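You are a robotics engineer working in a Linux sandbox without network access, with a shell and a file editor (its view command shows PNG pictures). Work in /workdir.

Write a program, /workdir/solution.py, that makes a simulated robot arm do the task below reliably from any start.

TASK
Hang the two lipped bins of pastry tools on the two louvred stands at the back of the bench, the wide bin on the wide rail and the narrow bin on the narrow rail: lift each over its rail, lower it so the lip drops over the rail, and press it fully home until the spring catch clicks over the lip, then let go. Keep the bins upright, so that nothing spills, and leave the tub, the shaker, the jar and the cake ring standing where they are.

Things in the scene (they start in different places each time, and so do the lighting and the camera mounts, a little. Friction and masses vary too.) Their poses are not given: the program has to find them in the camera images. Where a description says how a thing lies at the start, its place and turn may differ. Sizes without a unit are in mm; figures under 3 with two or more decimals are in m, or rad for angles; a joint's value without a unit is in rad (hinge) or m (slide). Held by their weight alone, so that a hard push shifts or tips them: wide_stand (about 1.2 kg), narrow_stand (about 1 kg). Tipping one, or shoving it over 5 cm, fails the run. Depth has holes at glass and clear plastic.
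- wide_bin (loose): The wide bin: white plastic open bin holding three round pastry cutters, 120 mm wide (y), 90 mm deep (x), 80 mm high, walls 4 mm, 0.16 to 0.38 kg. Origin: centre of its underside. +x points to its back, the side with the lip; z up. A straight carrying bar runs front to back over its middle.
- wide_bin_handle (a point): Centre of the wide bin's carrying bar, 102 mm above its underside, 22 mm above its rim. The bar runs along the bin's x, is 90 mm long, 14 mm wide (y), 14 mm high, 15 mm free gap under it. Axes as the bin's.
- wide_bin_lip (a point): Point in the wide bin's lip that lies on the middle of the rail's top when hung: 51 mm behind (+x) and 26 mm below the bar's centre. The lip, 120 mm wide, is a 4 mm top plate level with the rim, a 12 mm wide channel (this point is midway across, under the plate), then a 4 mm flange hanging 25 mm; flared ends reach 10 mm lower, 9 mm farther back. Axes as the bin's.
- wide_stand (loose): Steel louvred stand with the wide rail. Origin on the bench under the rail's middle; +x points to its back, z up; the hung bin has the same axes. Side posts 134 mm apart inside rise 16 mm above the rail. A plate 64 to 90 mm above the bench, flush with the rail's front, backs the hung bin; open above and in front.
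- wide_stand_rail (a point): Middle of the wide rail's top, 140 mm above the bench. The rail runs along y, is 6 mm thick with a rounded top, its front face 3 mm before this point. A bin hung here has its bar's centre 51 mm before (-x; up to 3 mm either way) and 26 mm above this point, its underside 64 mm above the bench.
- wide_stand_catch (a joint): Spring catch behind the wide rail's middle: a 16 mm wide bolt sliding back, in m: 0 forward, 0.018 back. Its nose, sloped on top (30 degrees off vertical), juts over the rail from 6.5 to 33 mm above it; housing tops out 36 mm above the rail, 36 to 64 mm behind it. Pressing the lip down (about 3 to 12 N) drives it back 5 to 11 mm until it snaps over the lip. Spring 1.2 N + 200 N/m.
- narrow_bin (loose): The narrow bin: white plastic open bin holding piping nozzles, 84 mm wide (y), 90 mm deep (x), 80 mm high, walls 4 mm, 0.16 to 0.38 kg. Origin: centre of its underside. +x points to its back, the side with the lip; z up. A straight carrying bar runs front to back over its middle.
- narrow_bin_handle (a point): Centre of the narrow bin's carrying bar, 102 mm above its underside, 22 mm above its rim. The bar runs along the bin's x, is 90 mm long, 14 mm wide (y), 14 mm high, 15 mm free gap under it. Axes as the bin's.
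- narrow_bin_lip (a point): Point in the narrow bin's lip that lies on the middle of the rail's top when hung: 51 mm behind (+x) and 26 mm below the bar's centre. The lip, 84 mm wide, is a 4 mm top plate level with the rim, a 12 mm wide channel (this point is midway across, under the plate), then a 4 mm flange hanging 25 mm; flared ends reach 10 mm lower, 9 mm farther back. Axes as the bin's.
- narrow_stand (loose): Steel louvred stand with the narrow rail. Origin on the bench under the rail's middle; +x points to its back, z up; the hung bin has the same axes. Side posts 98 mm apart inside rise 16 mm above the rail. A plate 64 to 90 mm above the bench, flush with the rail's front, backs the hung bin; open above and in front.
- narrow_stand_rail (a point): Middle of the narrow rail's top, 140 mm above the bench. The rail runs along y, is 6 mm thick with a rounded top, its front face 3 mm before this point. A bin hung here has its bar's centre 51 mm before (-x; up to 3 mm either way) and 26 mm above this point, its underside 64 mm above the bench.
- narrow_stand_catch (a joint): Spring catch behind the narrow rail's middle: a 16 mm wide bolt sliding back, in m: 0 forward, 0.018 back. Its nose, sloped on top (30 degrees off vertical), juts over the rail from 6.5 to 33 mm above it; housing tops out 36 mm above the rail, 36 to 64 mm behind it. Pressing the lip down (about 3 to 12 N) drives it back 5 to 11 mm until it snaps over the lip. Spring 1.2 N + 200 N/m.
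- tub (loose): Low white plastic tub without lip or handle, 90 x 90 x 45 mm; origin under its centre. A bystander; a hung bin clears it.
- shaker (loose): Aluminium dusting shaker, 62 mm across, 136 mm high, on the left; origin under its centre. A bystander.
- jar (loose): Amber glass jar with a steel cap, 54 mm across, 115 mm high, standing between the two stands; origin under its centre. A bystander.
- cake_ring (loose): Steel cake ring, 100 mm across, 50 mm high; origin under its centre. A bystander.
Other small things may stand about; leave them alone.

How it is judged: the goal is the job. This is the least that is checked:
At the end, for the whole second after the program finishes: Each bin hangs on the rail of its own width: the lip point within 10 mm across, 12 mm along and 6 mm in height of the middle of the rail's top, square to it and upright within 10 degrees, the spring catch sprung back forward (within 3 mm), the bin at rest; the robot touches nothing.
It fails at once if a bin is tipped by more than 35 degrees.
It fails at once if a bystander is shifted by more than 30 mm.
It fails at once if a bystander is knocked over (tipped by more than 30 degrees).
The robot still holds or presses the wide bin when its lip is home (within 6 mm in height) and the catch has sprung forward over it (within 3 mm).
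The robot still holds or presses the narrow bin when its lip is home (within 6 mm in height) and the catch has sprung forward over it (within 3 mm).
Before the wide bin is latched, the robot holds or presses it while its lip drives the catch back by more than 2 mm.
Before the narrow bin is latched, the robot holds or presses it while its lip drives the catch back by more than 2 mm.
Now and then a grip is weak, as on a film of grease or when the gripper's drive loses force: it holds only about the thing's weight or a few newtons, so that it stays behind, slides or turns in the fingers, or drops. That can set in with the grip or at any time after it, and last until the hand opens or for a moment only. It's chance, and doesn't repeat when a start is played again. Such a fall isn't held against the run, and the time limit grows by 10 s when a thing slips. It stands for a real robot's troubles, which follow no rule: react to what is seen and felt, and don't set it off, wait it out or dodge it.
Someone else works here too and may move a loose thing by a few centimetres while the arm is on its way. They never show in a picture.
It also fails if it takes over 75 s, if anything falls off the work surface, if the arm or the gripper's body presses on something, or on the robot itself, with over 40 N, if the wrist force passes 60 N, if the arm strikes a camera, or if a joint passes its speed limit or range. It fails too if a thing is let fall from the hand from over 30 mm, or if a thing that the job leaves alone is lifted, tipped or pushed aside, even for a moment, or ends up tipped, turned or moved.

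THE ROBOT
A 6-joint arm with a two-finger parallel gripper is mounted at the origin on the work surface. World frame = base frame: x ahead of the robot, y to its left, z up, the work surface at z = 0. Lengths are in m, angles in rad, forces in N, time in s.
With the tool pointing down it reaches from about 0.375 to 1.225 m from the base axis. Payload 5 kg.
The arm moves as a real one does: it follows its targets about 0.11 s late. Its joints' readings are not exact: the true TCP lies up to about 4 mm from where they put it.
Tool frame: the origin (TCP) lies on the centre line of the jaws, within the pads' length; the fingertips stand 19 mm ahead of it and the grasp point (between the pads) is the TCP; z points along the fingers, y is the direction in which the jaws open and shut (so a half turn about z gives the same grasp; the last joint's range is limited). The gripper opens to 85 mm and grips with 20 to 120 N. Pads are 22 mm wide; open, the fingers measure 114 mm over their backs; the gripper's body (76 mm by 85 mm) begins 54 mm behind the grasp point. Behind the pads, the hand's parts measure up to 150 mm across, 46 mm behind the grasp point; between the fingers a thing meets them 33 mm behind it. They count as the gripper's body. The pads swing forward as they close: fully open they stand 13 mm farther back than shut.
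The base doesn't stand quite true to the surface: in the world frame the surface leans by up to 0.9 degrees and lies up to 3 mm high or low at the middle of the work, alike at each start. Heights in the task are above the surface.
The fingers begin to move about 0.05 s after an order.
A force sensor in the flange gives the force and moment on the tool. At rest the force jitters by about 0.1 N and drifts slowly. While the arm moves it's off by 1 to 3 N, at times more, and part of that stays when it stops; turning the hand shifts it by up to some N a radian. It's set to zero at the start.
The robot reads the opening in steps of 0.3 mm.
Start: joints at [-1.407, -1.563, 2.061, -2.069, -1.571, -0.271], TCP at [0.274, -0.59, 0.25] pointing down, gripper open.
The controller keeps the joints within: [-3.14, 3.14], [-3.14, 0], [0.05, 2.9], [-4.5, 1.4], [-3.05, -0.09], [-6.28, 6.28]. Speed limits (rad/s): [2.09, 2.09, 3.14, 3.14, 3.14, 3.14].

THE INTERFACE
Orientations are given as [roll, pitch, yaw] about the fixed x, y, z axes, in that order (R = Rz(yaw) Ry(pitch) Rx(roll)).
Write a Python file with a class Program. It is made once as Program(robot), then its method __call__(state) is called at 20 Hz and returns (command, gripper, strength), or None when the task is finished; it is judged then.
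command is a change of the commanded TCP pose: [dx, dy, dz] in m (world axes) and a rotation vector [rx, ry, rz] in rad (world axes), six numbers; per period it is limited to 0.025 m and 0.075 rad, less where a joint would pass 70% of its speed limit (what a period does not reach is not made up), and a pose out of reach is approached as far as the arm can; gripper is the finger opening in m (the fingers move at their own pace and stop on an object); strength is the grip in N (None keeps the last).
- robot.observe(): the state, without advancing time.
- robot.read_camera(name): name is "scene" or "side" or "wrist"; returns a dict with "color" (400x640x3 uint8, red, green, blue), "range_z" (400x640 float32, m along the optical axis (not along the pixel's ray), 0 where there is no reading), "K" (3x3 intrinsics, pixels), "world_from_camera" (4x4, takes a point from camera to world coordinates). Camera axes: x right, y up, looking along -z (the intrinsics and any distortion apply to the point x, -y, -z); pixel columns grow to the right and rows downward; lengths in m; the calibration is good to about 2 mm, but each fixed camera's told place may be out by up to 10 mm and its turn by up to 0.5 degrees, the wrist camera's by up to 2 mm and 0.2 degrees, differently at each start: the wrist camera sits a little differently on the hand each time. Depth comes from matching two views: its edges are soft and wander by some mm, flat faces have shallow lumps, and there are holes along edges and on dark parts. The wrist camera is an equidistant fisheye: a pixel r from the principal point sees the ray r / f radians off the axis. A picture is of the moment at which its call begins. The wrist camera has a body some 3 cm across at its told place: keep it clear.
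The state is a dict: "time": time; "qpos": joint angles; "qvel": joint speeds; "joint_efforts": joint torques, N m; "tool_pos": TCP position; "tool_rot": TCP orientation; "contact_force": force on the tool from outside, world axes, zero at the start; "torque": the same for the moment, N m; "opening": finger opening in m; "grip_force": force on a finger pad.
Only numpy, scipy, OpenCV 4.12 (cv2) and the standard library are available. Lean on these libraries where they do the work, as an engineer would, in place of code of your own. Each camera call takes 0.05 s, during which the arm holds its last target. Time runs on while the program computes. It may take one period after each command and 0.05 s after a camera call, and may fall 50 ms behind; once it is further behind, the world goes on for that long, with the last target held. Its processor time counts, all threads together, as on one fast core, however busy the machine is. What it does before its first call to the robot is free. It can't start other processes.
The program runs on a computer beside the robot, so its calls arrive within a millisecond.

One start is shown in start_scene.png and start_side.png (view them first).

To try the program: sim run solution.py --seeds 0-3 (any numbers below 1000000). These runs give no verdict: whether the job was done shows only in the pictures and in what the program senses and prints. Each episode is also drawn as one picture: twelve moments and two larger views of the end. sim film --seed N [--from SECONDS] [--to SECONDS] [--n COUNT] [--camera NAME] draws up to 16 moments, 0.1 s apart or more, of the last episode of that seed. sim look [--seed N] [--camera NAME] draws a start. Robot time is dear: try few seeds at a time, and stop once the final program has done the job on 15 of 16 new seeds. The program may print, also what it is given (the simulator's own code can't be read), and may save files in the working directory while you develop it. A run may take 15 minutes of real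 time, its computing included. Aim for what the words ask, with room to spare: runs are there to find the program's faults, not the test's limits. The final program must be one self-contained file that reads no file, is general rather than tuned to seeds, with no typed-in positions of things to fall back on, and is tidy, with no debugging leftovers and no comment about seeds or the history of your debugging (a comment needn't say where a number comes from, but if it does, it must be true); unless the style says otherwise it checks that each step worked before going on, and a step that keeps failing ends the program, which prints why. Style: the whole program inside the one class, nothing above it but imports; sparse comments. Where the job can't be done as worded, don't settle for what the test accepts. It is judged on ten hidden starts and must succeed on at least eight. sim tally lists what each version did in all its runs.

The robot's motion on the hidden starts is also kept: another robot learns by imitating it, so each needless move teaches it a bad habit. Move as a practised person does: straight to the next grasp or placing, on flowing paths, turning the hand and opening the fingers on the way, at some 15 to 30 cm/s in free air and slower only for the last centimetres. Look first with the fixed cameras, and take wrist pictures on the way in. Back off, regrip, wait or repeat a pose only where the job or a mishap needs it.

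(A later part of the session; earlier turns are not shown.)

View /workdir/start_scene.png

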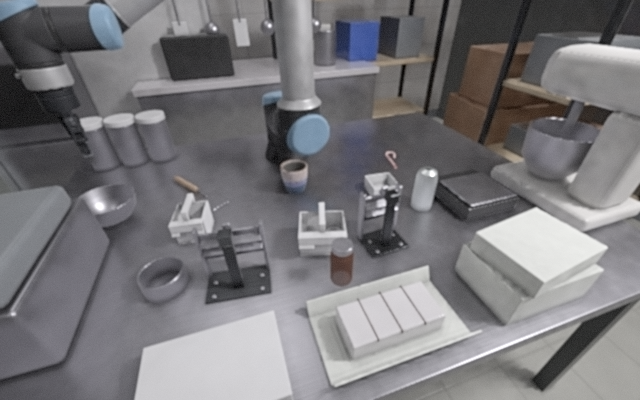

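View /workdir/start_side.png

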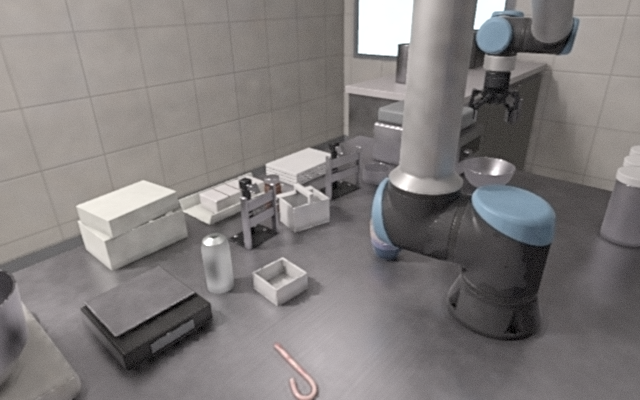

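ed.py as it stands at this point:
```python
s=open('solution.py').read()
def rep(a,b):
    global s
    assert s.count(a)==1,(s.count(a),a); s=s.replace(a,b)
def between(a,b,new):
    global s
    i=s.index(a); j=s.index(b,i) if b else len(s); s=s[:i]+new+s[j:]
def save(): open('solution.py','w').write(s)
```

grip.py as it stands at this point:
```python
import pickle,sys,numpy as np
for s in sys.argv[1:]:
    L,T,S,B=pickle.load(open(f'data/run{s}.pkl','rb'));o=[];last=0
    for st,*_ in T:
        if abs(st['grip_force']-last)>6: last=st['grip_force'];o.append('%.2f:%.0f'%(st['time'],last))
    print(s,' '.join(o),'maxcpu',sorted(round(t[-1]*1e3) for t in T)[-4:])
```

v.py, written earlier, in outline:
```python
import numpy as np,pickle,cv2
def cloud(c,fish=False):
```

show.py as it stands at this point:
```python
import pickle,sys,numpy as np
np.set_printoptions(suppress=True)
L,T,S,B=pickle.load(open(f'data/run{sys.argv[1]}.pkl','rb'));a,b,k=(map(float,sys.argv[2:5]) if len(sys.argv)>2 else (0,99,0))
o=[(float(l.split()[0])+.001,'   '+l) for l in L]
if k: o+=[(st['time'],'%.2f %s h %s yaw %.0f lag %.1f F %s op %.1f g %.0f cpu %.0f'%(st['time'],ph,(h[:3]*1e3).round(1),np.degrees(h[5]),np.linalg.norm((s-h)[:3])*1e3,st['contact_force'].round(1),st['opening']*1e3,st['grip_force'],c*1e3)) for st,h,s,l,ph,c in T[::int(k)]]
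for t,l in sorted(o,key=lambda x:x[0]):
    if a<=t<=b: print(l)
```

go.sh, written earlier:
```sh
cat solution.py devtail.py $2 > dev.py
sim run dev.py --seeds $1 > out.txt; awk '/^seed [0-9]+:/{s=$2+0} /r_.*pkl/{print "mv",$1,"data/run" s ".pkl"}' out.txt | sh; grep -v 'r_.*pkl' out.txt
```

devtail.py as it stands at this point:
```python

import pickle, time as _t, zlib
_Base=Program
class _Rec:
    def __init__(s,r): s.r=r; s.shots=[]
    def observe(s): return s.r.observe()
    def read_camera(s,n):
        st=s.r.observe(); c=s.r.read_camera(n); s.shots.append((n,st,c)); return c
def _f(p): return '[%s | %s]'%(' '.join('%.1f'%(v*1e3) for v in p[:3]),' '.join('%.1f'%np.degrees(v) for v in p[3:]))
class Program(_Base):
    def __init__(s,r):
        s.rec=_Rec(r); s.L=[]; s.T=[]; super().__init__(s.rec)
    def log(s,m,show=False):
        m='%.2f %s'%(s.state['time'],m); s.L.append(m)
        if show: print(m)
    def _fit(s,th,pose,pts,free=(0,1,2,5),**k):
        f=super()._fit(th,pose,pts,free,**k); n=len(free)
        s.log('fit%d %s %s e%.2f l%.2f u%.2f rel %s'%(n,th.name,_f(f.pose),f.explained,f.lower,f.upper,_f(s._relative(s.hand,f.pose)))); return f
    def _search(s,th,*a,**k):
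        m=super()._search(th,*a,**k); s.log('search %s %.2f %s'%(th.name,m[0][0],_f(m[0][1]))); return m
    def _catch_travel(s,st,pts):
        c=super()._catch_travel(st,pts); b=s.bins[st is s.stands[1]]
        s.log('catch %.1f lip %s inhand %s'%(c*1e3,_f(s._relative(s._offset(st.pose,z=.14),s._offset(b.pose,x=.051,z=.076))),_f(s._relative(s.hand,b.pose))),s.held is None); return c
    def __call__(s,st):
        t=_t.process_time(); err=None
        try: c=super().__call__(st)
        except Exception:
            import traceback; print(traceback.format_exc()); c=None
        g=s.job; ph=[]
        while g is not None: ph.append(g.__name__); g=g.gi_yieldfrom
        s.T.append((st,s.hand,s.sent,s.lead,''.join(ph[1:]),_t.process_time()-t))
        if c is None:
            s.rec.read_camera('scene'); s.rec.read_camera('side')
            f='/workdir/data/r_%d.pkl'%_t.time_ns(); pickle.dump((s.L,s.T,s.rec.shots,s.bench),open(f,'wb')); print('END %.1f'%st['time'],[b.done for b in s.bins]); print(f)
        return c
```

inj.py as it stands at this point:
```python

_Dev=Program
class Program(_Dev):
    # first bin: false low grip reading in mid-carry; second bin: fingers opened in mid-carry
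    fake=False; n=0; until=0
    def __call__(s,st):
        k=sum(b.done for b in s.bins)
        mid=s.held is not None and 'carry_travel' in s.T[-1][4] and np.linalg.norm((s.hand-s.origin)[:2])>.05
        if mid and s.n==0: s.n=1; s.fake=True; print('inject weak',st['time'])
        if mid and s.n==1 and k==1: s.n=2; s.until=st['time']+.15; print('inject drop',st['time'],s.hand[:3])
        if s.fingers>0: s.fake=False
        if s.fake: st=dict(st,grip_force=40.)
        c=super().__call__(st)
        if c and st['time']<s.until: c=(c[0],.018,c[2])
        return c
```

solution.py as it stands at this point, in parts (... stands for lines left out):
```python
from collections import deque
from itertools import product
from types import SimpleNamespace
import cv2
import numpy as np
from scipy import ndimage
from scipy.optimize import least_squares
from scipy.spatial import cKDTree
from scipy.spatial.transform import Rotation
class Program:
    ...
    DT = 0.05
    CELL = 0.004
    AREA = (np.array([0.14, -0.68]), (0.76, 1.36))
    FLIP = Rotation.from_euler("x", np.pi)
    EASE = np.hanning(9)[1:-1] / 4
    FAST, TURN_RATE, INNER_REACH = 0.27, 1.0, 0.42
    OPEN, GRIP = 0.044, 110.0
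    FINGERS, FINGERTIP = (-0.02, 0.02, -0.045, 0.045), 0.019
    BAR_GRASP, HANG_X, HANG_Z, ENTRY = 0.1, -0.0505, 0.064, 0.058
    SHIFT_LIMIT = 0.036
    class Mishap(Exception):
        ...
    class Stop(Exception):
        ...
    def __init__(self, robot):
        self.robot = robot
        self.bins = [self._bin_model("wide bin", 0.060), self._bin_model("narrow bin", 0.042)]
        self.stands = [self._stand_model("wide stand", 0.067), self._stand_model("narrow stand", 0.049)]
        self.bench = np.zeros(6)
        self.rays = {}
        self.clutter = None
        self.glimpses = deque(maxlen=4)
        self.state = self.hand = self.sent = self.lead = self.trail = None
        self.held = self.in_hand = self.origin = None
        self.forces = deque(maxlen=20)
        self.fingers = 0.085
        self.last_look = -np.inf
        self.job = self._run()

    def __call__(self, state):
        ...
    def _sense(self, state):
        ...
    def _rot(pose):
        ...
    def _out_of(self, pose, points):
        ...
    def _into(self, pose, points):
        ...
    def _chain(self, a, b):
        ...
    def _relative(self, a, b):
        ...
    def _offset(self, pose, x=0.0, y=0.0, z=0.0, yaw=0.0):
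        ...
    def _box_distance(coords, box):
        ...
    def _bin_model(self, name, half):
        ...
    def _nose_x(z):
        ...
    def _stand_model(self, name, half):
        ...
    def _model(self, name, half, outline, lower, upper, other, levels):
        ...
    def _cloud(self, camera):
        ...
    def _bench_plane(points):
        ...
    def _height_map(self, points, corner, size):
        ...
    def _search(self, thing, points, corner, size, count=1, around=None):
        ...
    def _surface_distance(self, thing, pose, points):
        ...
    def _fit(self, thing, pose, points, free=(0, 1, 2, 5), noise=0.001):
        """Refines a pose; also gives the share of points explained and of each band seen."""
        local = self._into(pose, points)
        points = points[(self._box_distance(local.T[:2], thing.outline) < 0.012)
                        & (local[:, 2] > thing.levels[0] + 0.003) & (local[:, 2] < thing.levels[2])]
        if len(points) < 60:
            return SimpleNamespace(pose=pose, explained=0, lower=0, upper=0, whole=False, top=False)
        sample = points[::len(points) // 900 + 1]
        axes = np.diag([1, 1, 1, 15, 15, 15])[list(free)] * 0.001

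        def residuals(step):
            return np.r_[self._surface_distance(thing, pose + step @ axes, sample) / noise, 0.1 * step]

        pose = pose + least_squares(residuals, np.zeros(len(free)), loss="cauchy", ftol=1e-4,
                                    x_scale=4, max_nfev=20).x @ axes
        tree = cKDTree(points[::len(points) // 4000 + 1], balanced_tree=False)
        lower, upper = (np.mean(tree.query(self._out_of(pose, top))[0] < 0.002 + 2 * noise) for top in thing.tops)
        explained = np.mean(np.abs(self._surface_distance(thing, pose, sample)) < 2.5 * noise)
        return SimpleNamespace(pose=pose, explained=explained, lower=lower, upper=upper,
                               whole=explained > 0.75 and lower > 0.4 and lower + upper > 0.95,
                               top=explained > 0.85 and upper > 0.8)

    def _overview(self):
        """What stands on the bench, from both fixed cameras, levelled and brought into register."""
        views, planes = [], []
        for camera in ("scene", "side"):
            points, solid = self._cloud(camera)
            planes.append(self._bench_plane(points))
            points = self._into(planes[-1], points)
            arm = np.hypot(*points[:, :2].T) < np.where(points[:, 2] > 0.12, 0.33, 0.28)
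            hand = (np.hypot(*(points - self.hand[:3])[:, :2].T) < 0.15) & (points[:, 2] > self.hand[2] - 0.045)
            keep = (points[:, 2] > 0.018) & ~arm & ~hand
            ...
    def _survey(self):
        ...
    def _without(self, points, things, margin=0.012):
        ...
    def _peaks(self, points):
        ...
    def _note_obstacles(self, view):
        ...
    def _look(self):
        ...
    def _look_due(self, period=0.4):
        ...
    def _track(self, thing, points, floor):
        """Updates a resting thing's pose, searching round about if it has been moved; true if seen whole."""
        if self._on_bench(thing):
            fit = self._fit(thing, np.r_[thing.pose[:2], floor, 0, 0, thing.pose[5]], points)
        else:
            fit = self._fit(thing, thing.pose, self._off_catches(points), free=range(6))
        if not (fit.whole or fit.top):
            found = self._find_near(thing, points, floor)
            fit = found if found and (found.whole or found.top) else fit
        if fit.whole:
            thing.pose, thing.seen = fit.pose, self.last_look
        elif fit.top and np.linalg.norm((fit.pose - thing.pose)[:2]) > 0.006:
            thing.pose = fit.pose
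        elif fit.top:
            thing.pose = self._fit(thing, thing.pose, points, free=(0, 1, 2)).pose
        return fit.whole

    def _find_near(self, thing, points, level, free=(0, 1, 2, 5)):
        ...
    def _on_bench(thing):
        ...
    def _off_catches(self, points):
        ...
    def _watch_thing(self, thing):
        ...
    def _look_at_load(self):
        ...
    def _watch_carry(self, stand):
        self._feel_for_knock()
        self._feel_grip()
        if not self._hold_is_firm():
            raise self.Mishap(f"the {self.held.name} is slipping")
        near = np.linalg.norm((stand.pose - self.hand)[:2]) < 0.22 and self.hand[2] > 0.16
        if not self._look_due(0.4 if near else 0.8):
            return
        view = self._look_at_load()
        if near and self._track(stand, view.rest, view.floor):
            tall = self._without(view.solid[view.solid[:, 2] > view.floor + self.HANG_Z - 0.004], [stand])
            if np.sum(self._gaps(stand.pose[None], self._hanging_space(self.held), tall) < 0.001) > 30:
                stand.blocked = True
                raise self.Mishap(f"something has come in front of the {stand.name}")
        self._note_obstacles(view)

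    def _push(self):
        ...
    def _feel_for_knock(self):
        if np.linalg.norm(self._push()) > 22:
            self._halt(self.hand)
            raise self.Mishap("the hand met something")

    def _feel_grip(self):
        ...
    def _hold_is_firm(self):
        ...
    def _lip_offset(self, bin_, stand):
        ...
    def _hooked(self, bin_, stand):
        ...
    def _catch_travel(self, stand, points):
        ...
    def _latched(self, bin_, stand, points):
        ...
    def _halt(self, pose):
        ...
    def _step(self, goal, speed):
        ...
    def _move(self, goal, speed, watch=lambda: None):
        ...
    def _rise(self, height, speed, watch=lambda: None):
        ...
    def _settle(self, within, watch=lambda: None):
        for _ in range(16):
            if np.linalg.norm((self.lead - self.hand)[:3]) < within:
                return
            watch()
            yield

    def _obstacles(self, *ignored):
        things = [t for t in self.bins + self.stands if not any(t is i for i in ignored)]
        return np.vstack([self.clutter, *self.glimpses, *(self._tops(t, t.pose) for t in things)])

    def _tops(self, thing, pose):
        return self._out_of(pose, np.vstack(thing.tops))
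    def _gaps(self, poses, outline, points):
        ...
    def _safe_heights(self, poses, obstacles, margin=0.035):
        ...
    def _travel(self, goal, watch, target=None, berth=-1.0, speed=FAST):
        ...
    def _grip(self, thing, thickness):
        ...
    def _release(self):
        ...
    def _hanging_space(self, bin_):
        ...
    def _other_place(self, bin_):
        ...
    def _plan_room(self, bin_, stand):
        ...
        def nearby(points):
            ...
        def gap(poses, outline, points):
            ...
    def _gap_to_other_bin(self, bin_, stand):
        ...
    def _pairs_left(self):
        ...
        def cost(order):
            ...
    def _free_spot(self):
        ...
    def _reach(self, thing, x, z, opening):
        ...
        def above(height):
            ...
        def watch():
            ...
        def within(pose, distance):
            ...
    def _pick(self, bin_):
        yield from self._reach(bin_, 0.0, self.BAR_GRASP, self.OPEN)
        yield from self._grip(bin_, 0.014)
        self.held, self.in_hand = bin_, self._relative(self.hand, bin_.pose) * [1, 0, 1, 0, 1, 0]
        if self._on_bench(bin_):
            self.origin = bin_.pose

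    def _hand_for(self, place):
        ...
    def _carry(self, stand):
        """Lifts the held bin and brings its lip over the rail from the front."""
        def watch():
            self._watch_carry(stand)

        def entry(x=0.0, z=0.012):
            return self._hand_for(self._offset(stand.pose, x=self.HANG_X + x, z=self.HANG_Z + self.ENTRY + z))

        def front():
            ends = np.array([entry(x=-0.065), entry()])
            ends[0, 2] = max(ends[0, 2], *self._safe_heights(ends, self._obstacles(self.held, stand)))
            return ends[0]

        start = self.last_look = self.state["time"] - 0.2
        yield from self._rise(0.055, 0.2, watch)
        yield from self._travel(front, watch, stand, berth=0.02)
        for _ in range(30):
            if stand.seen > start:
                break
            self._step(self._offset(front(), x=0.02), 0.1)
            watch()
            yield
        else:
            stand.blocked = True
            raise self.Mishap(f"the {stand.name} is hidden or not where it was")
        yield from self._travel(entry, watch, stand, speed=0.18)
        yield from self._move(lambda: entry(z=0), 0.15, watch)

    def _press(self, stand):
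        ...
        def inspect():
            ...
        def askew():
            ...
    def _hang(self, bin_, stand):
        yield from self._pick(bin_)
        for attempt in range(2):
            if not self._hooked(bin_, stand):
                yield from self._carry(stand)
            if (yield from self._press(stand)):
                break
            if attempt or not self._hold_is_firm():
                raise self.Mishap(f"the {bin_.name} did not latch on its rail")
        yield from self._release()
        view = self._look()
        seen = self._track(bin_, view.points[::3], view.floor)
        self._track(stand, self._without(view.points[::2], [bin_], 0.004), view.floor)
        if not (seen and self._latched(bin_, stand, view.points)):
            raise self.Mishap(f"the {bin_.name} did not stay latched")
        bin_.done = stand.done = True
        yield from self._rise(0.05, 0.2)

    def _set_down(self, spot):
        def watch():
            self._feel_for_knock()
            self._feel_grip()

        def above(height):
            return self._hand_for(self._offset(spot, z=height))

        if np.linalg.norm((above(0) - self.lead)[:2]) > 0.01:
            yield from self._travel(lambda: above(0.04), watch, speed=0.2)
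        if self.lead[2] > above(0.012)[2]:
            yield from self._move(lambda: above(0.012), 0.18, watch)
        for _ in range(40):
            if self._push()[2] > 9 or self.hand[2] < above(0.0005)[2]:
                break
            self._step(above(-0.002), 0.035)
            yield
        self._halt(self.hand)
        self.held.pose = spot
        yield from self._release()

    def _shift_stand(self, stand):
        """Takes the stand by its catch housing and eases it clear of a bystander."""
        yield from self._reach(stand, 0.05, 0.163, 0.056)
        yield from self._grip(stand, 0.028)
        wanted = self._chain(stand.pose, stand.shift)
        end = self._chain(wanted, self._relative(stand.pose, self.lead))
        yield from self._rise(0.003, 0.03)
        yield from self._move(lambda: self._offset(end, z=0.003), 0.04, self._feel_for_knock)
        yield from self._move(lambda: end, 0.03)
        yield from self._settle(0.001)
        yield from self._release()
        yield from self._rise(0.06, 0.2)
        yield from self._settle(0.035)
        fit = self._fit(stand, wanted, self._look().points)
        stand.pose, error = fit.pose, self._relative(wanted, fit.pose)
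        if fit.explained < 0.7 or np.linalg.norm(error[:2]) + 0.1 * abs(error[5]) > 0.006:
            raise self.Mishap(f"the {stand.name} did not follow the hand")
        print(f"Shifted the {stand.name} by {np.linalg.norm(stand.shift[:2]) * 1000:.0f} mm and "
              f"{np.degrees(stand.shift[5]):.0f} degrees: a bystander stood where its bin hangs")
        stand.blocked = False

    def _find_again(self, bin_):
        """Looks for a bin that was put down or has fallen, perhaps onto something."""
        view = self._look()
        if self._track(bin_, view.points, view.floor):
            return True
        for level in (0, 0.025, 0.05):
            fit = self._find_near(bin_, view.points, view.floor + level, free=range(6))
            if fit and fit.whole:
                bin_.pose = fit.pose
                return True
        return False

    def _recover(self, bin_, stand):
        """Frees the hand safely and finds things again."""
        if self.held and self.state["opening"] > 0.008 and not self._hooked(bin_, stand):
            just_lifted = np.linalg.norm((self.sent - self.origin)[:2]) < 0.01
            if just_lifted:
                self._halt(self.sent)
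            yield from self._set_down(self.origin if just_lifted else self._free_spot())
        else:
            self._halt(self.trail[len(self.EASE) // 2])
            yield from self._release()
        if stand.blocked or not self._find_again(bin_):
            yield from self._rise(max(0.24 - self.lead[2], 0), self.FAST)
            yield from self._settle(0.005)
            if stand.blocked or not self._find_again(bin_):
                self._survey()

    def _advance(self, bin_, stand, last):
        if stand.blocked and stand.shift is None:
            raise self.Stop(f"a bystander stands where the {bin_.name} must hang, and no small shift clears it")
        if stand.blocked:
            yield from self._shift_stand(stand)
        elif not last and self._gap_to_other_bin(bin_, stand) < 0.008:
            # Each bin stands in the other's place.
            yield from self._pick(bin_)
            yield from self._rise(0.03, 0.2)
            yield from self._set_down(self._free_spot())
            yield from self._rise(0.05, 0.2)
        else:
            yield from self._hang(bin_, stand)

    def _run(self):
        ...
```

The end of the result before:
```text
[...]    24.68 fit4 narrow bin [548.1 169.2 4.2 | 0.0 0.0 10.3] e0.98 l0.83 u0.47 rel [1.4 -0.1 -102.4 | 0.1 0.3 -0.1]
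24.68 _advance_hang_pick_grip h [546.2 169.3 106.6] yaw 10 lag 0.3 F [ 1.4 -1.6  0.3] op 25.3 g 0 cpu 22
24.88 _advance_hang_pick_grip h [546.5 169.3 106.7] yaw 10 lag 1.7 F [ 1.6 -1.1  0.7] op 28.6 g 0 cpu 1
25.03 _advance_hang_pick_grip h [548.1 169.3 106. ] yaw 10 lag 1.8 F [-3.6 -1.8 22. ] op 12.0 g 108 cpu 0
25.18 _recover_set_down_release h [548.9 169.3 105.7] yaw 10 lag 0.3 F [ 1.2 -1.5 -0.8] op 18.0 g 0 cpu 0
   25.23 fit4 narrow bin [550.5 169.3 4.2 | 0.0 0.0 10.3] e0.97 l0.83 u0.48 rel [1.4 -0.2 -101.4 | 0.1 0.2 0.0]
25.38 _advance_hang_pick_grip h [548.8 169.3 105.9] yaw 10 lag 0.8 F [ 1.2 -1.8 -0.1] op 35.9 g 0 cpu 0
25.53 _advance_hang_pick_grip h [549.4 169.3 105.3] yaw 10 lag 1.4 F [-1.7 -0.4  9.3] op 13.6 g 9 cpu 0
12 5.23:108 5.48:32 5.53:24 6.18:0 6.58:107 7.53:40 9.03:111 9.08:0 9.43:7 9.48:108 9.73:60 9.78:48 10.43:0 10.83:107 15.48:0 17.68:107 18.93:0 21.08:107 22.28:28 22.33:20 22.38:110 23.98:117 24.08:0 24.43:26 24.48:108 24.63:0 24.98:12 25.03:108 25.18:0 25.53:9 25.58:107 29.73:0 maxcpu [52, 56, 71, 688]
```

```bash
cd /workdir; python3 - <<'E'
from ed import *
between("        local = self._into(pose, points)\n        points = points[(self._box","        tree = cKDTree",'''        def residuals(step):
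            return np.r_[self._surface_distance(thing, pose + step @ axes, sample) / noise, 0.1 * step]

        axes = np.diag([1, 1, 1, 15, 15, 15])[list(free)] * 0.001
        cloud = points[np.hypot(*(points[:, :2] - pose[:2]).T) < 0.16]
        for _ in range(2):
            x, y, z = self._into(pose, cloud).T
            points = cloud[(self._box_distance((x, y), thing.outline) < 0.012)
                           & (z > thing.levels[0] + 0.003) & (z < thing.levels[2])]
            if len(points) < 60:
                return SimpleNamespace(pose=pose, explained=0, lower=0, upper=0, whole=False, top=False)
            sample = points[::len(points) // 900 + 1]
            step = least_squares(residuals, np.zeros(len(axes)), loss="cauchy", ftol=1e-4, x_scale=4, max_nfev=20).x
            pose = pose + step @ axes
            if np.linalg.norm(step) < 4:
                break
''')
rep("        return fit.whole\n","        return fit\n")
rep("searching round about if it has been moved; true if seen whole.","searching round about if it has been moved.")
rep("""        if near and self._track(stand, view.rest, view.floor):
""","""        fit = self._track(stand, view.rest, view.floor) if near else None
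        if fit and fit.whole and fit.explained > 0.9 and fit.lower > 0.8:
""")
rep("seen = self._track(bin_, view.points[::3], view.floor)\n","seen = self._track(bin_, view.points[::3], view.floor).whole\n")
rep("        if self._track(bin_, view.points, view.floor):","        if self._track(bin_, view.points, view.floor).whole:")
rep("self._push()) > 22","self._push()) > 19")
rep("""            if np.linalg.norm((self.lead - self.hand)[:3]) < within:
""","""            if max(np.linalg.norm((self.lead - self.hand)[:3]), 4 * np.linalg.norm((self.lead - self.sent)[:3])) < within:
""".replace("            if max(np.linalg.norm((self.lead - self.hand)[:3]), 4 * np.linalg.norm((self.lead - self.sent)[:3])) < within:",
"            to_go, unsent = np.linalg.norm((self.lead - [self.hand, self.sent])[:, :3], axis=1)\n            if to_go < within and unsent < within / 4:"))
rep("    def _obstacles(",'''    def _touch_down(self, goal, force):
        """Creeps down to the goal, stopping early if the bench is felt."""
        for _ in range(30):
            if self._push()[2] > force or self.hand[2] < goal[2] + 0.0005:
                break
            self._step(goal - [0, 0, 0.002, 0, 0, 0], 0.016)
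            yield
        self._halt(np.r_[self.lead[:2], self.hand[2], self.lead[3:]])

    def _obstacles(''')
rep("""        yield from self._move(lambda: end, 0.03)
        yield from self._settle(0.001)
""","""        yield from self._touch_down(end, 14)
""")
between("    def _set_down(","    def _shift_stand",'''    def _set_down(self, spot, needless=lambda: False):
        """Puts the held bin on the bench, unless that becomes needless on the way."""
        def watch():
            self._feel_for_knock()
            self._feel_grip()
            if self._look_due(0.25):
                self._look_at_load()

        def above(height):
            return self._hand_for(self._offset(spot, z=height))

        def approach():
            if np.linalg.norm((above(0) - self.lead)[:2]) > 0.01:
                yield from self._travel(lambda: above(0.04), watch, speed=0.2)
            for height, speed in ((0.02, 0.18), (0.005, 0.06)):
                if self.lead[2] > above(height)[2]:
                    yield from self._move(lambda: above(height), speed, watch)

        start = self.state["time"]
        for _ in approach():
            yield
            if self.last_look > start and needless():
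                return
        yield from self._touch_down(above(0), 8)
        self.held.pose = spot
        yield from self._release()

''')
rep("""        yield from self._pick(bin_)
        for attempt""","""        if not self.held:
            yield from self._pick(bin_)
        for attempt""")
rep("""        yield from self._rise(0.055, 0.2, watch)
        yield from self._travel(front""","""        at_stand = np.linalg.norm((entry() - self.lead)[:2]) < 0.04
        lifted = entry()[2] if at_stand else self.grasp_height + 0.055
        yield from self._rise(max(lifted - self.lead[2], 0), 0.2, watch)
        yield from self._travel(front""")
rep("self.held = self.in_hand = self.origin = None","self.held = self.in_hand = self.origin = self.grasp_height = None")
rep("""        if self._on_bench(bin_):
            self.origin""","""        self.grasp_height = self.hand[2]
        if self._on_bench(bin_):
            self.origin""")
between("            yield from self._set_down(self.origin if","    def _advance",'''            weak = not self._hold_is_firm()
            yield from self._set_down(self.origin if just_lifted else self._free_spot(),
                                      needless=lambda: weak and self._hold_is_firm() and not stand.blocked)
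            if self.held:
                return
        else:
            self._halt(self.trail[len(self.EASE) // 2])
            yield from self._release()
        for _ in range(4):
            if not stand.blocked and self._find_again(bin_):
                return
            yield from self._rise(max(0.24 - self.lead[2], 0), self.FAST)
            yield from self._settle(0.005)
        self._survey()

''')
rep("elif not last and self._gap","elif not last and not self.held and self._gap")
save()
s=open('devtail.py').read()
s=s.replace("s.shots.append((n,st,c));","s.shots.append((n,st,c if n!='wrist' else dict(c,color=None,range_z=c['range_z'].astype(np.float16))));")
open('devtail.py','w').write(s)
E
sed -i 's|/r_.\*pkl/|/r_[0-9]+.pkl/|' go.sh
cat > inj.py <<'E'

_Dev=Program
class Program(_Dev):
    # first bin: brief false grip loss, and the stand estimate knocked 25 mm off late; second bin: fingers opened on the catch
    n=0; until=0; ft=0
    def __call__(s,st):
        k=sum(b.done for b in s.bins); ph=s.T[-1][4] if s.T else ''
        if s.held is not None:
            stand=s.stands[s.held is s.bins[1]]; lip=s._lip_offset(s.held,stand)
            if s.n==0 and 'carry_travel' in ph and s.hand[2]>.16: s.n=1; s.ft=st['time']+.15; print('inject weak',st['time'])
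            if s.n==1 and abs(lip[0])<.05 and abs(lip[1])<.02: s.n=2; stand.pose=stand.pose+[-.012,.022,0,0,0,0]; print('inject stand',st['time'])
            if s.n==2 and k==1 and 'press' in ph and lip[2]<.036: s.n=3; s.until=st['time']+.4; print('inject let go',st['time'],lip[2])
        if st['time']<s.ft: st=dict(st,grip_force=40.)
        c=super().__call__(st)
        if c and st['time']<s.until: c=(c[0],.0145,c[2])
        return c
E
sh go.sh 14-15 inj.py; sh go.sh 23-24; sh go.sh 28; python3 by.py 14 15 23 24 28; python3 grip.py 14 15 23 24 28
```

View /workdir/a.png

```text
seed 14: ran (23.92 s, 0.68 s of it while the program computed)
  peaks (forces smoothed over 0.04 s; joint_speed as a share of its limit): {'wrist_N': 24.55, 'joint_speed': 0.31}
  printed:
    inject weak 5.0667
    5.1 s: the narrow bin is slipping
    inject stand 6.2667
    8.32 catch -0.6 lip [-3.6 -0.2 -0.0 | 0.3 -4.6 0.4] inhand [6.0 -0.6 -100.8 | 0.6 -4.3 -0.1]
    inject let go 14.1167 0.035480652173796284
    14.4 s: the wide bin did not latch on its rail
    21.93 catch -0.7 lip [-3.6 -0.5 0.1 | -0.0 -4.4 0.3] inhand [5.7 -1.2 -100.8 | -0.1 -4.0 0.1]
    END 22.5 [True, True]
seed 15: ran (27.43 s, 0.58 s of it while the program computed)
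  peaks (forces smoothed over 0.04 s; joint_speed as a share of its limit): {'wrist_N': 16.88, 'joint_speed': 0.31}
  printed:
    inject weak 5.4833
    5.5 s: the wide bin is slipping
    inject stand 7.8333
    11.38 catch -0.8 lip [-3.4 -0.2 0.1 | 0.4 -4.9 0.2] inhand [7.1 1.7 -101.5 | 0.5 -4.9 -0.1]
    inject let go 17.6833 0.03565834505125112
    18.0 s: the narrow bin did not latch on its rail
    25.43 catch -0.8 lip [-3.5 0.6 0.1 | 0.2 -4.6 0.7] inhand [5.9 1.8 -100.8 | 0.3 -4.2 0.3]
    END 26.0 [True, True]
seed 14 drawn, picture: /workdir/pics/film_49_14.png
seed 15 drawn, picture: /workdir/pics/film_49_15.png
2 run
seed 23: ran (9.39 s, 0.59 s of it while the program computed)
  peaks (forces smoothed over 0.04 s; joint_speed as a share of its limit): {'wrist_N': 17.19, 'joint_speed': 0.3}; upsets: ['wide_bin was moved 27 mm at 1.7 s']
  printed:
    7.69 catch -0.9 lip [-3.6 -0.6 -0.1 | 0.2 -4.6 -0.2] inhand [6.3 -0.5 -100.5 | 0.4 -4.2 -0.3]
    Stopped: a bystander stands where the wide bin must hang, and no small shift clears it
    END 8.0 [False, True]
seed 24: ran (23.08 s, 0.63 s of it while the program computed)
  peaks (forces smoothed over 0.04 s; joint_speed as a share of its limit): {'wrist_N': 17.48, 'joint_speed': 0.38}; upsets: ['wide_bin was moved 35 mm at 2.1 s']
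  printed:
    Shifted the narrow stand by 19 mm and 12 degrees: a bystander stood where its bin hangs
    13.58 catch -0.7 lip [-3.4 -0.3 0.2 | 0.4 -4.6 0.3] inhand [6.4 1.7 -100.7 | 0.4 -4.2 -0.0]
    21.08 catch -0.7 lip [-3.4 0.5 0.2 | 0.6 -4.5 0.5] inhand [6.4 2.7 -101.6 | 1.2 -4.9 -0.1]
    END 21.7 [True, True]
seed 23 drawn, picture: /workdir/pics/film_51_23.png
seed 24 drawn, picture: /workdir/pics/film_51_24.png
2 run
seed 28: ran (23.13 s, 0.58 s of it while the program computed)
  peaks (forces smoothed over 0.04 s; joint_speed as a share of its limit): {'wrist_N': 16.02, 'joint_speed': 0.34}
  printed:
    Shifted the wide stand by 18 mm and 12 degrees: a bystander stood where its bin hangs
    15.03 catch -0.6 lip [-3.2 -0.2 -0.0 | -0.0 -5.0 0.6] inhand [7.6 0.4 -101.7 | 0.0 -5.7 0.1]
    21.13 catch -0.6 lip [-3.3 -0.2 -0.3 | 0.3 -5.0 0.8] inhand [7.2 0.4 -101.5 | 0.3 -5.1 0.1]
    END 21.7 [True, True]
seed 28 drawn, picture: /workdir/pics/film_52_28.png
1 run
14 bystander shift mm h79:0.0 h42:0.0 h78:0.0 h41:0.0 h49:0.0 h135:hidden h118:0.0
15 bystander shift mm h96:0.9 h43:hidden h161:0.0 h44:hidden h76:0.0 h74:0.0 h48:1.1 h136:0.0 h117:0.6
23 bystander shift mm h80:0.0 h94:hidden h43:0.0 h76:0.0 h48:0.0 h118:0.0 h135:0.0
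24 bystander shift mm h95:1.5 h45:0.0 h77:2.8 h135:hidden h50:0.7 h117:0.0
28 bystander shift mm h94:15.8 h43:0.4 h152:hidden h77:0.0 h135:hidden h49:0.0 h117:0.0
14 4.32:107 5.07:40 5.22:107 8.27:0 11.37:107 14.22:0 14.68:107 17.57:0 18.82:107 21.88:0 maxcpu [56, 70, 121, 664]
15 4.73:107 5.48:40 5.63:107 11.33:0 15.33:108 17.78:0 18.18:107 21.08:0 22.33:108 25.38:0 maxcpu [48, 80, 83, 650]
23 4.19:107 7.64:0 maxcpu [42, 43, 77, 743]
24 5.38:7 5.43:110 6.38:0 9.28:107 13.53:0 17.18:107 21.03:0 maxcpu [52, 59, 73, 740]
28 5.33:7 5.38:110 6.28:0 9.93:108 14.98:0 17.43:107 21.08:0 maxcpu [50, 53, 59, 733]
```

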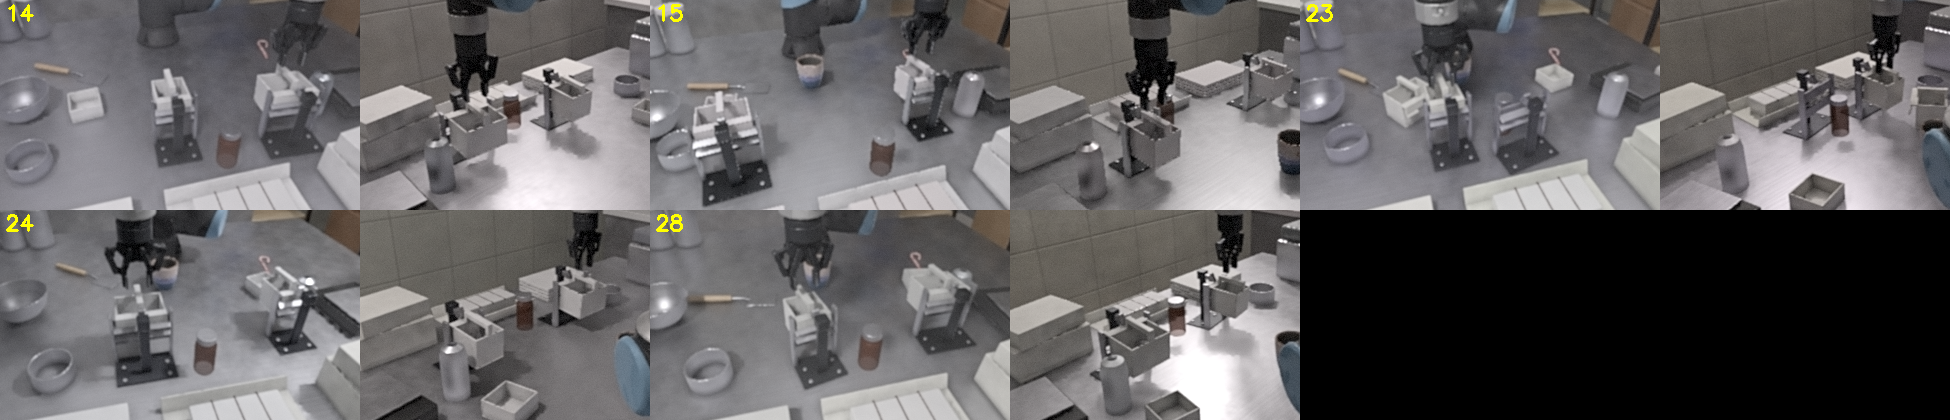

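```bash
cd /workdir; cat > clr.py <<'E'
import os;os.environ['OPENBLAS_NUM_THREADS']='1'
from v import *
import sys
from solution import Program
from scipy import ndimage
class Rb:
    def read_camera(s,n): return s.d[n]
    def observe(s): return s.st
r=Rb();p=Program(r)
for s in sys.argv[1:]:
    L,T,S,B=pickle.load(open(f'data/run{s}.pkl','rb'));r.d={n:c for n,_,c in S[:2]};p.bench=np.zeros(6);p._sense(S[0][1])
    for t in p.bins+p.stands: t.first=None
    p._survey();p.bench=B;C=p._without(p.clutter,p.stands+p.bins,.02)
    fits=[(float(l.split()[0]),l.split()[2]) for l in L if ' fit6 ' in l]
    best=(9,);bh=(9,)
    for st,h,se,le,ph,c in T:
        q=p._into(h,C).T
        d=min(p._box_distance(q,b).min() for b in[(-.012,.012,-.04,.04,-.019,.3),(-.04,.04,-.075,.075,.035,.3)]);bh=min(bh,(round(d*1e3)/1e3,round(st['time'],1)))
        if st['grip_force']>5 and st['opening']<.02:
            w=.06 if min(fits,key=lambda f:abs(f[0]-st['time']))[1]=='wide' else .042
            d=p._box_distance(q,(-.045,.065,-w,w,-.1,.2));best=min(best,(round(float(d.min()),3),round(st['time'],1),round(float(C[d.argmin(),2]),3)))
    sh=C[(C[:,2]>.125)&(C[:,2]<.142)&(C[:,1]>.1)&(C[:,0]<.75)];c0=np.median(sh[:,:2],0);o=[]
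    for n,st,c in S:
        if n!='wrist': continue
        r.d={'wrist':dict(c,range_z=c['range_z'].astype(np.float32))};r.st=st;v=p._look();P=v.points;P=P[(np.hypot(*(P[:,:2]-c0).T)<.042)&(abs(P[:,2]-v.floor-.133)<.005)]
        if len(P)>80:
            (x,y),rad=cv2.minEnclosingCircle((P[:,:2]*1e3).astype(np.float32))
            if 20<rad<29: o.append('%.0f:(%.0f,%.0f)'%(st['time'],x,y))
    print(s,'bin clearance',best,'hand',bh,'shaker',' '.join(o[:2]+o[2:][-4:]))
E
python3 clr.py 1 3 4 8 14 15 24 28; python3 show.py 14 14 19 5 | grep -v -e search -e 'stand' | cut -c1-150
```

```text
1 bin clearance (-0.0, 14.7, 0.121) hand (0.026, 16.0) shaker 4:(514,367) 7:(511,356) 11:(510,367) 11:(510,367) 12:(510,367) 13:(510,367)
3 bin clearance (0.017, 7.2, 0.118) hand (0.026, 8.7) shaker 6:(558,330) 6:(559,330) 9:(559,329) 9:(560,330)
4 bin clearance (0.008, 17.6, 0.106) hand (0.022, 15.0) shaker 10:(543,374) 13:(546,354) 14:(540,373) 14:(541,373) 16:(540,373) 17:(544,373)
8 bin clearance (-0.002, 11.9, 0.119) hand (0.034, 13.2) shaker 10:(555,357) 10:(552,356)
14 bin clearance (0.029, 12.7, 0.132) hand (0.029, 17.4) shaker 10:(585,367) 10:(584,368) 21:(585,368) 21:(585,368) 22:(584,368) 22:(585,369)
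15 bin clearance (0.035, 11.3, 0.041) hand (0.079, 20.9) shaker 4:(574,382) 5:(574,378) 24:(574,384) 25:(574,383) 25:(574,383) 25:(575,383)
24 bin clearance (0.015, 12.0, 0.117) hand (0.028, 13.7) shaker 7:(528,338) 8:(529,350) 10:(527,348) 11:(527,350) 12:(527,352)
28 bin clearance (0.023, 13.6, 0.114) hand (0.051, 15.1) shaker 4:(517,357) 4:(515,365) 13:(510,363) 13:(512,365) 15:(510,363) 16:(511,364)
14.02 _advance_hang_press h [592.1 241.3 198.1] yaw -4 lag 8.2 F [-1.7  0.8 -1.3] op 12.2 g 108 cpu 44
   14.02 fit6 wide bin [592.5 240.0 98.4 | -0.1 0.2 -4.0] e0.98 l0.83 u0.41 rel [0.0 -1.0 -99.7 | 0.1 0.4 0.1]
14.32 _advance_hang_press h [592.4 241.3 184.6] yaw -4 lag 8.4 F [ 1.2  0.2 -0.4] op 14.4 g 0 cpu 0
   14.42 fit6 wide bin [600.5 239.3 77.2 | -0.0 -10.9 -4.0] e0.97 l0.83 u0.24 rel [7.7 -1.1 -102.0 | 0.1 -10.6 0.1]
14.68 _recover_set_down h [592.1 241.2 178.2] yaw -4 lag 12.9 F [ 0.5 -0.4 -4.1] op 12.2 g 107 cpu 37
   14.68 fit6 wide bin [600.3 239.2 79.2 | -0.1 -10.8 -4.1] e0.96 l0.82 u0.26 rel [7.9 -1.1 -99.0 | 0.1 -10.6 0.0]
   14.93 fit6 wide bin [598.9 239.3 100.3 | -0.1 -10.6 -4.0] e0.98 l0.82 u0.26 rel [8.1 -1.0 -99.1 | 0.1 -10.6 0.1]
15.03 _recover_set_down h [590.8 241.3 214.7] yaw -4 lag 24.4 F [ 0.7 -0.7 -2.7] op 12.2 g 107 cpu 0
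   15.18 fit6 wide bin [595.0 239.6 139.1 | -0.1 -9.8 -4.0] e0.98 l0.82 u0.27 rel [7.7 -0.9 -98.9 | 0.1 -10.4 0.1]
15.32 _recover_set_down h [584.7 241.3 260.2] yaw -4 lag 25.6 F [ 3.   1.2 -6.1] op 12.2 g 107 cpu 0
   15.43 fit6 wide bin [581.8 239.7 175.7 | -0.1 -8.0 -4.1] e0.97 l0.82 u0.24 rel [8.2 -1.2 -99.0 | 0.0 -10.7 0.0]
15.62 _recover_set_down h [561.3 241.5 285.9] yaw -4 lag 19.4 F [ 1.5  0.6 -2.5] op 12.2 g 107 cpu 0
   15.68 fit6 wide bin [550.3 240.7 184.4 | 0.0 -3.0 -4.1] e0.97 l0.83 u0.26 rel [8.2 -1.0 -99.1 | 0.1 -10.7 0.1]
15.93 _recover_set_down h [543.6 241.7 260.1] yaw -4 lag 26.4 F [-0.   0.3 -3. ] op 12.2 g 107 cpu 28
   15.93 fit6 wide bin [533.6 241.4 161.1 | 0.0 -0.3 -4.3] e0.97 l0.83 u0.21 rel [8.4 -0.9 -99.1 | 0.1 -10.8 -0.1]
   16.18 fit6 wide bin [532.6 241.5 125.9 | 0.1 -0.1 -4.1] e0.98 l0.82 u0.23 rel [8.4 -0.9 -99.1 | 0.1 -10.8 0.1]
16.27 _recover_set_down h [542.4 241.7 210.3] yaw -4 lag 21.5 F [-0.7  0.3 -3.9] op 12.2 g 107 cpu 0
   16.43 fit6 wide bin [532.4 241.4 90.0 | 0.0 0.0 -4.1] e0.98 l0.82 u0.24 rel [8.2 -1.0 -99.1 | 0.1 -10.7 0.1]
16.57 _recover_set_down h [542.6 241.7 168.4] yaw -4 lag 24.7 F [ 0.1  1.  -2.4] op 12.2 g 107 cpu 0
   16.68 fit6 wide bin [532.4 241.4 54.1 | -0.0 0.1 -4.2] e0.97 l0.82 u0.24 rel [8.2 -0.9 -99.1 | 0.1 -10.7 -0.0]
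16.88 _recover_set_down h [542.7 241.6 127.4] yaw -4 lag 15.5 F [ 0.1 -0.9 -1.9] op 12.2 g 107 cpu 0
17.12 _recover_set_down_touch_down h [542.4 241.6 106.5] yaw -4 lag 5.3 F [-0.3 -0.2 -2.9] op 12.2 g 107 cpu 0
17.38 _recover_set_down_touch_down h [542.5 241.6  99.4] yaw -4 lag 2.2 F [ 0.2  0.6 -3.4] op 12.2 g 107 cpu 0
   17.62 fit4 wide bin [533.1 241.3 -0.5 | 0.0 0.0 -4.1] e0.97 l0.83 u0.35 rel [8.8 -0.8 -98.7 | 0.1 -10.7 0.0]
17.62 _advance_hang_pick_reach h [542.8 241.6  98.1] yaw -4 lag 0.6 F [0.3 0.  0.3] op 25.6 g 0 cpu 30
17.93 _advance_hang_pick_reach h [541.2 241.4 105.1] yaw -4 lag 20.0 F [ 1.   0.2 -1.1] op 44.1 g 0 cpu 0
   18.02 fit4 wide bin [532.9 241.4 -0.8 | 0.0 0.0 -4.2] e0.97 l0.88 u0.61 rel [6.1 -0.2 -117.7 | 0.1 -5.6 -0.1]
18.23 _advance_hang_pick_reach_settle h [534.4 241.5 126.6] yaw -4 lag 13.2 F [1.1 0.1 0.8] op 44.1 g 0 cpu 0
18.48 _advance_hang_pick_reach_settle h [532.9 241.4 105.2] yaw -4 lag 5.9 F [ 0.7  0.2 -0.9] op 44.1 g 0 cpu 0
18.73 _advance_hang_pick_grip h [532.8 241.4  99.3] yaw -4 lag 0.1 F [0.8 0.3 0.3] op 23.1 g 0 cpu 1
18.98 _advance_hang_carry_rise_move h [533.  241.4  99.6] yaw -4 lag 5.4 F [ 0.9  0.1 -3.2] op 12.2 g 107 cpu 0
```

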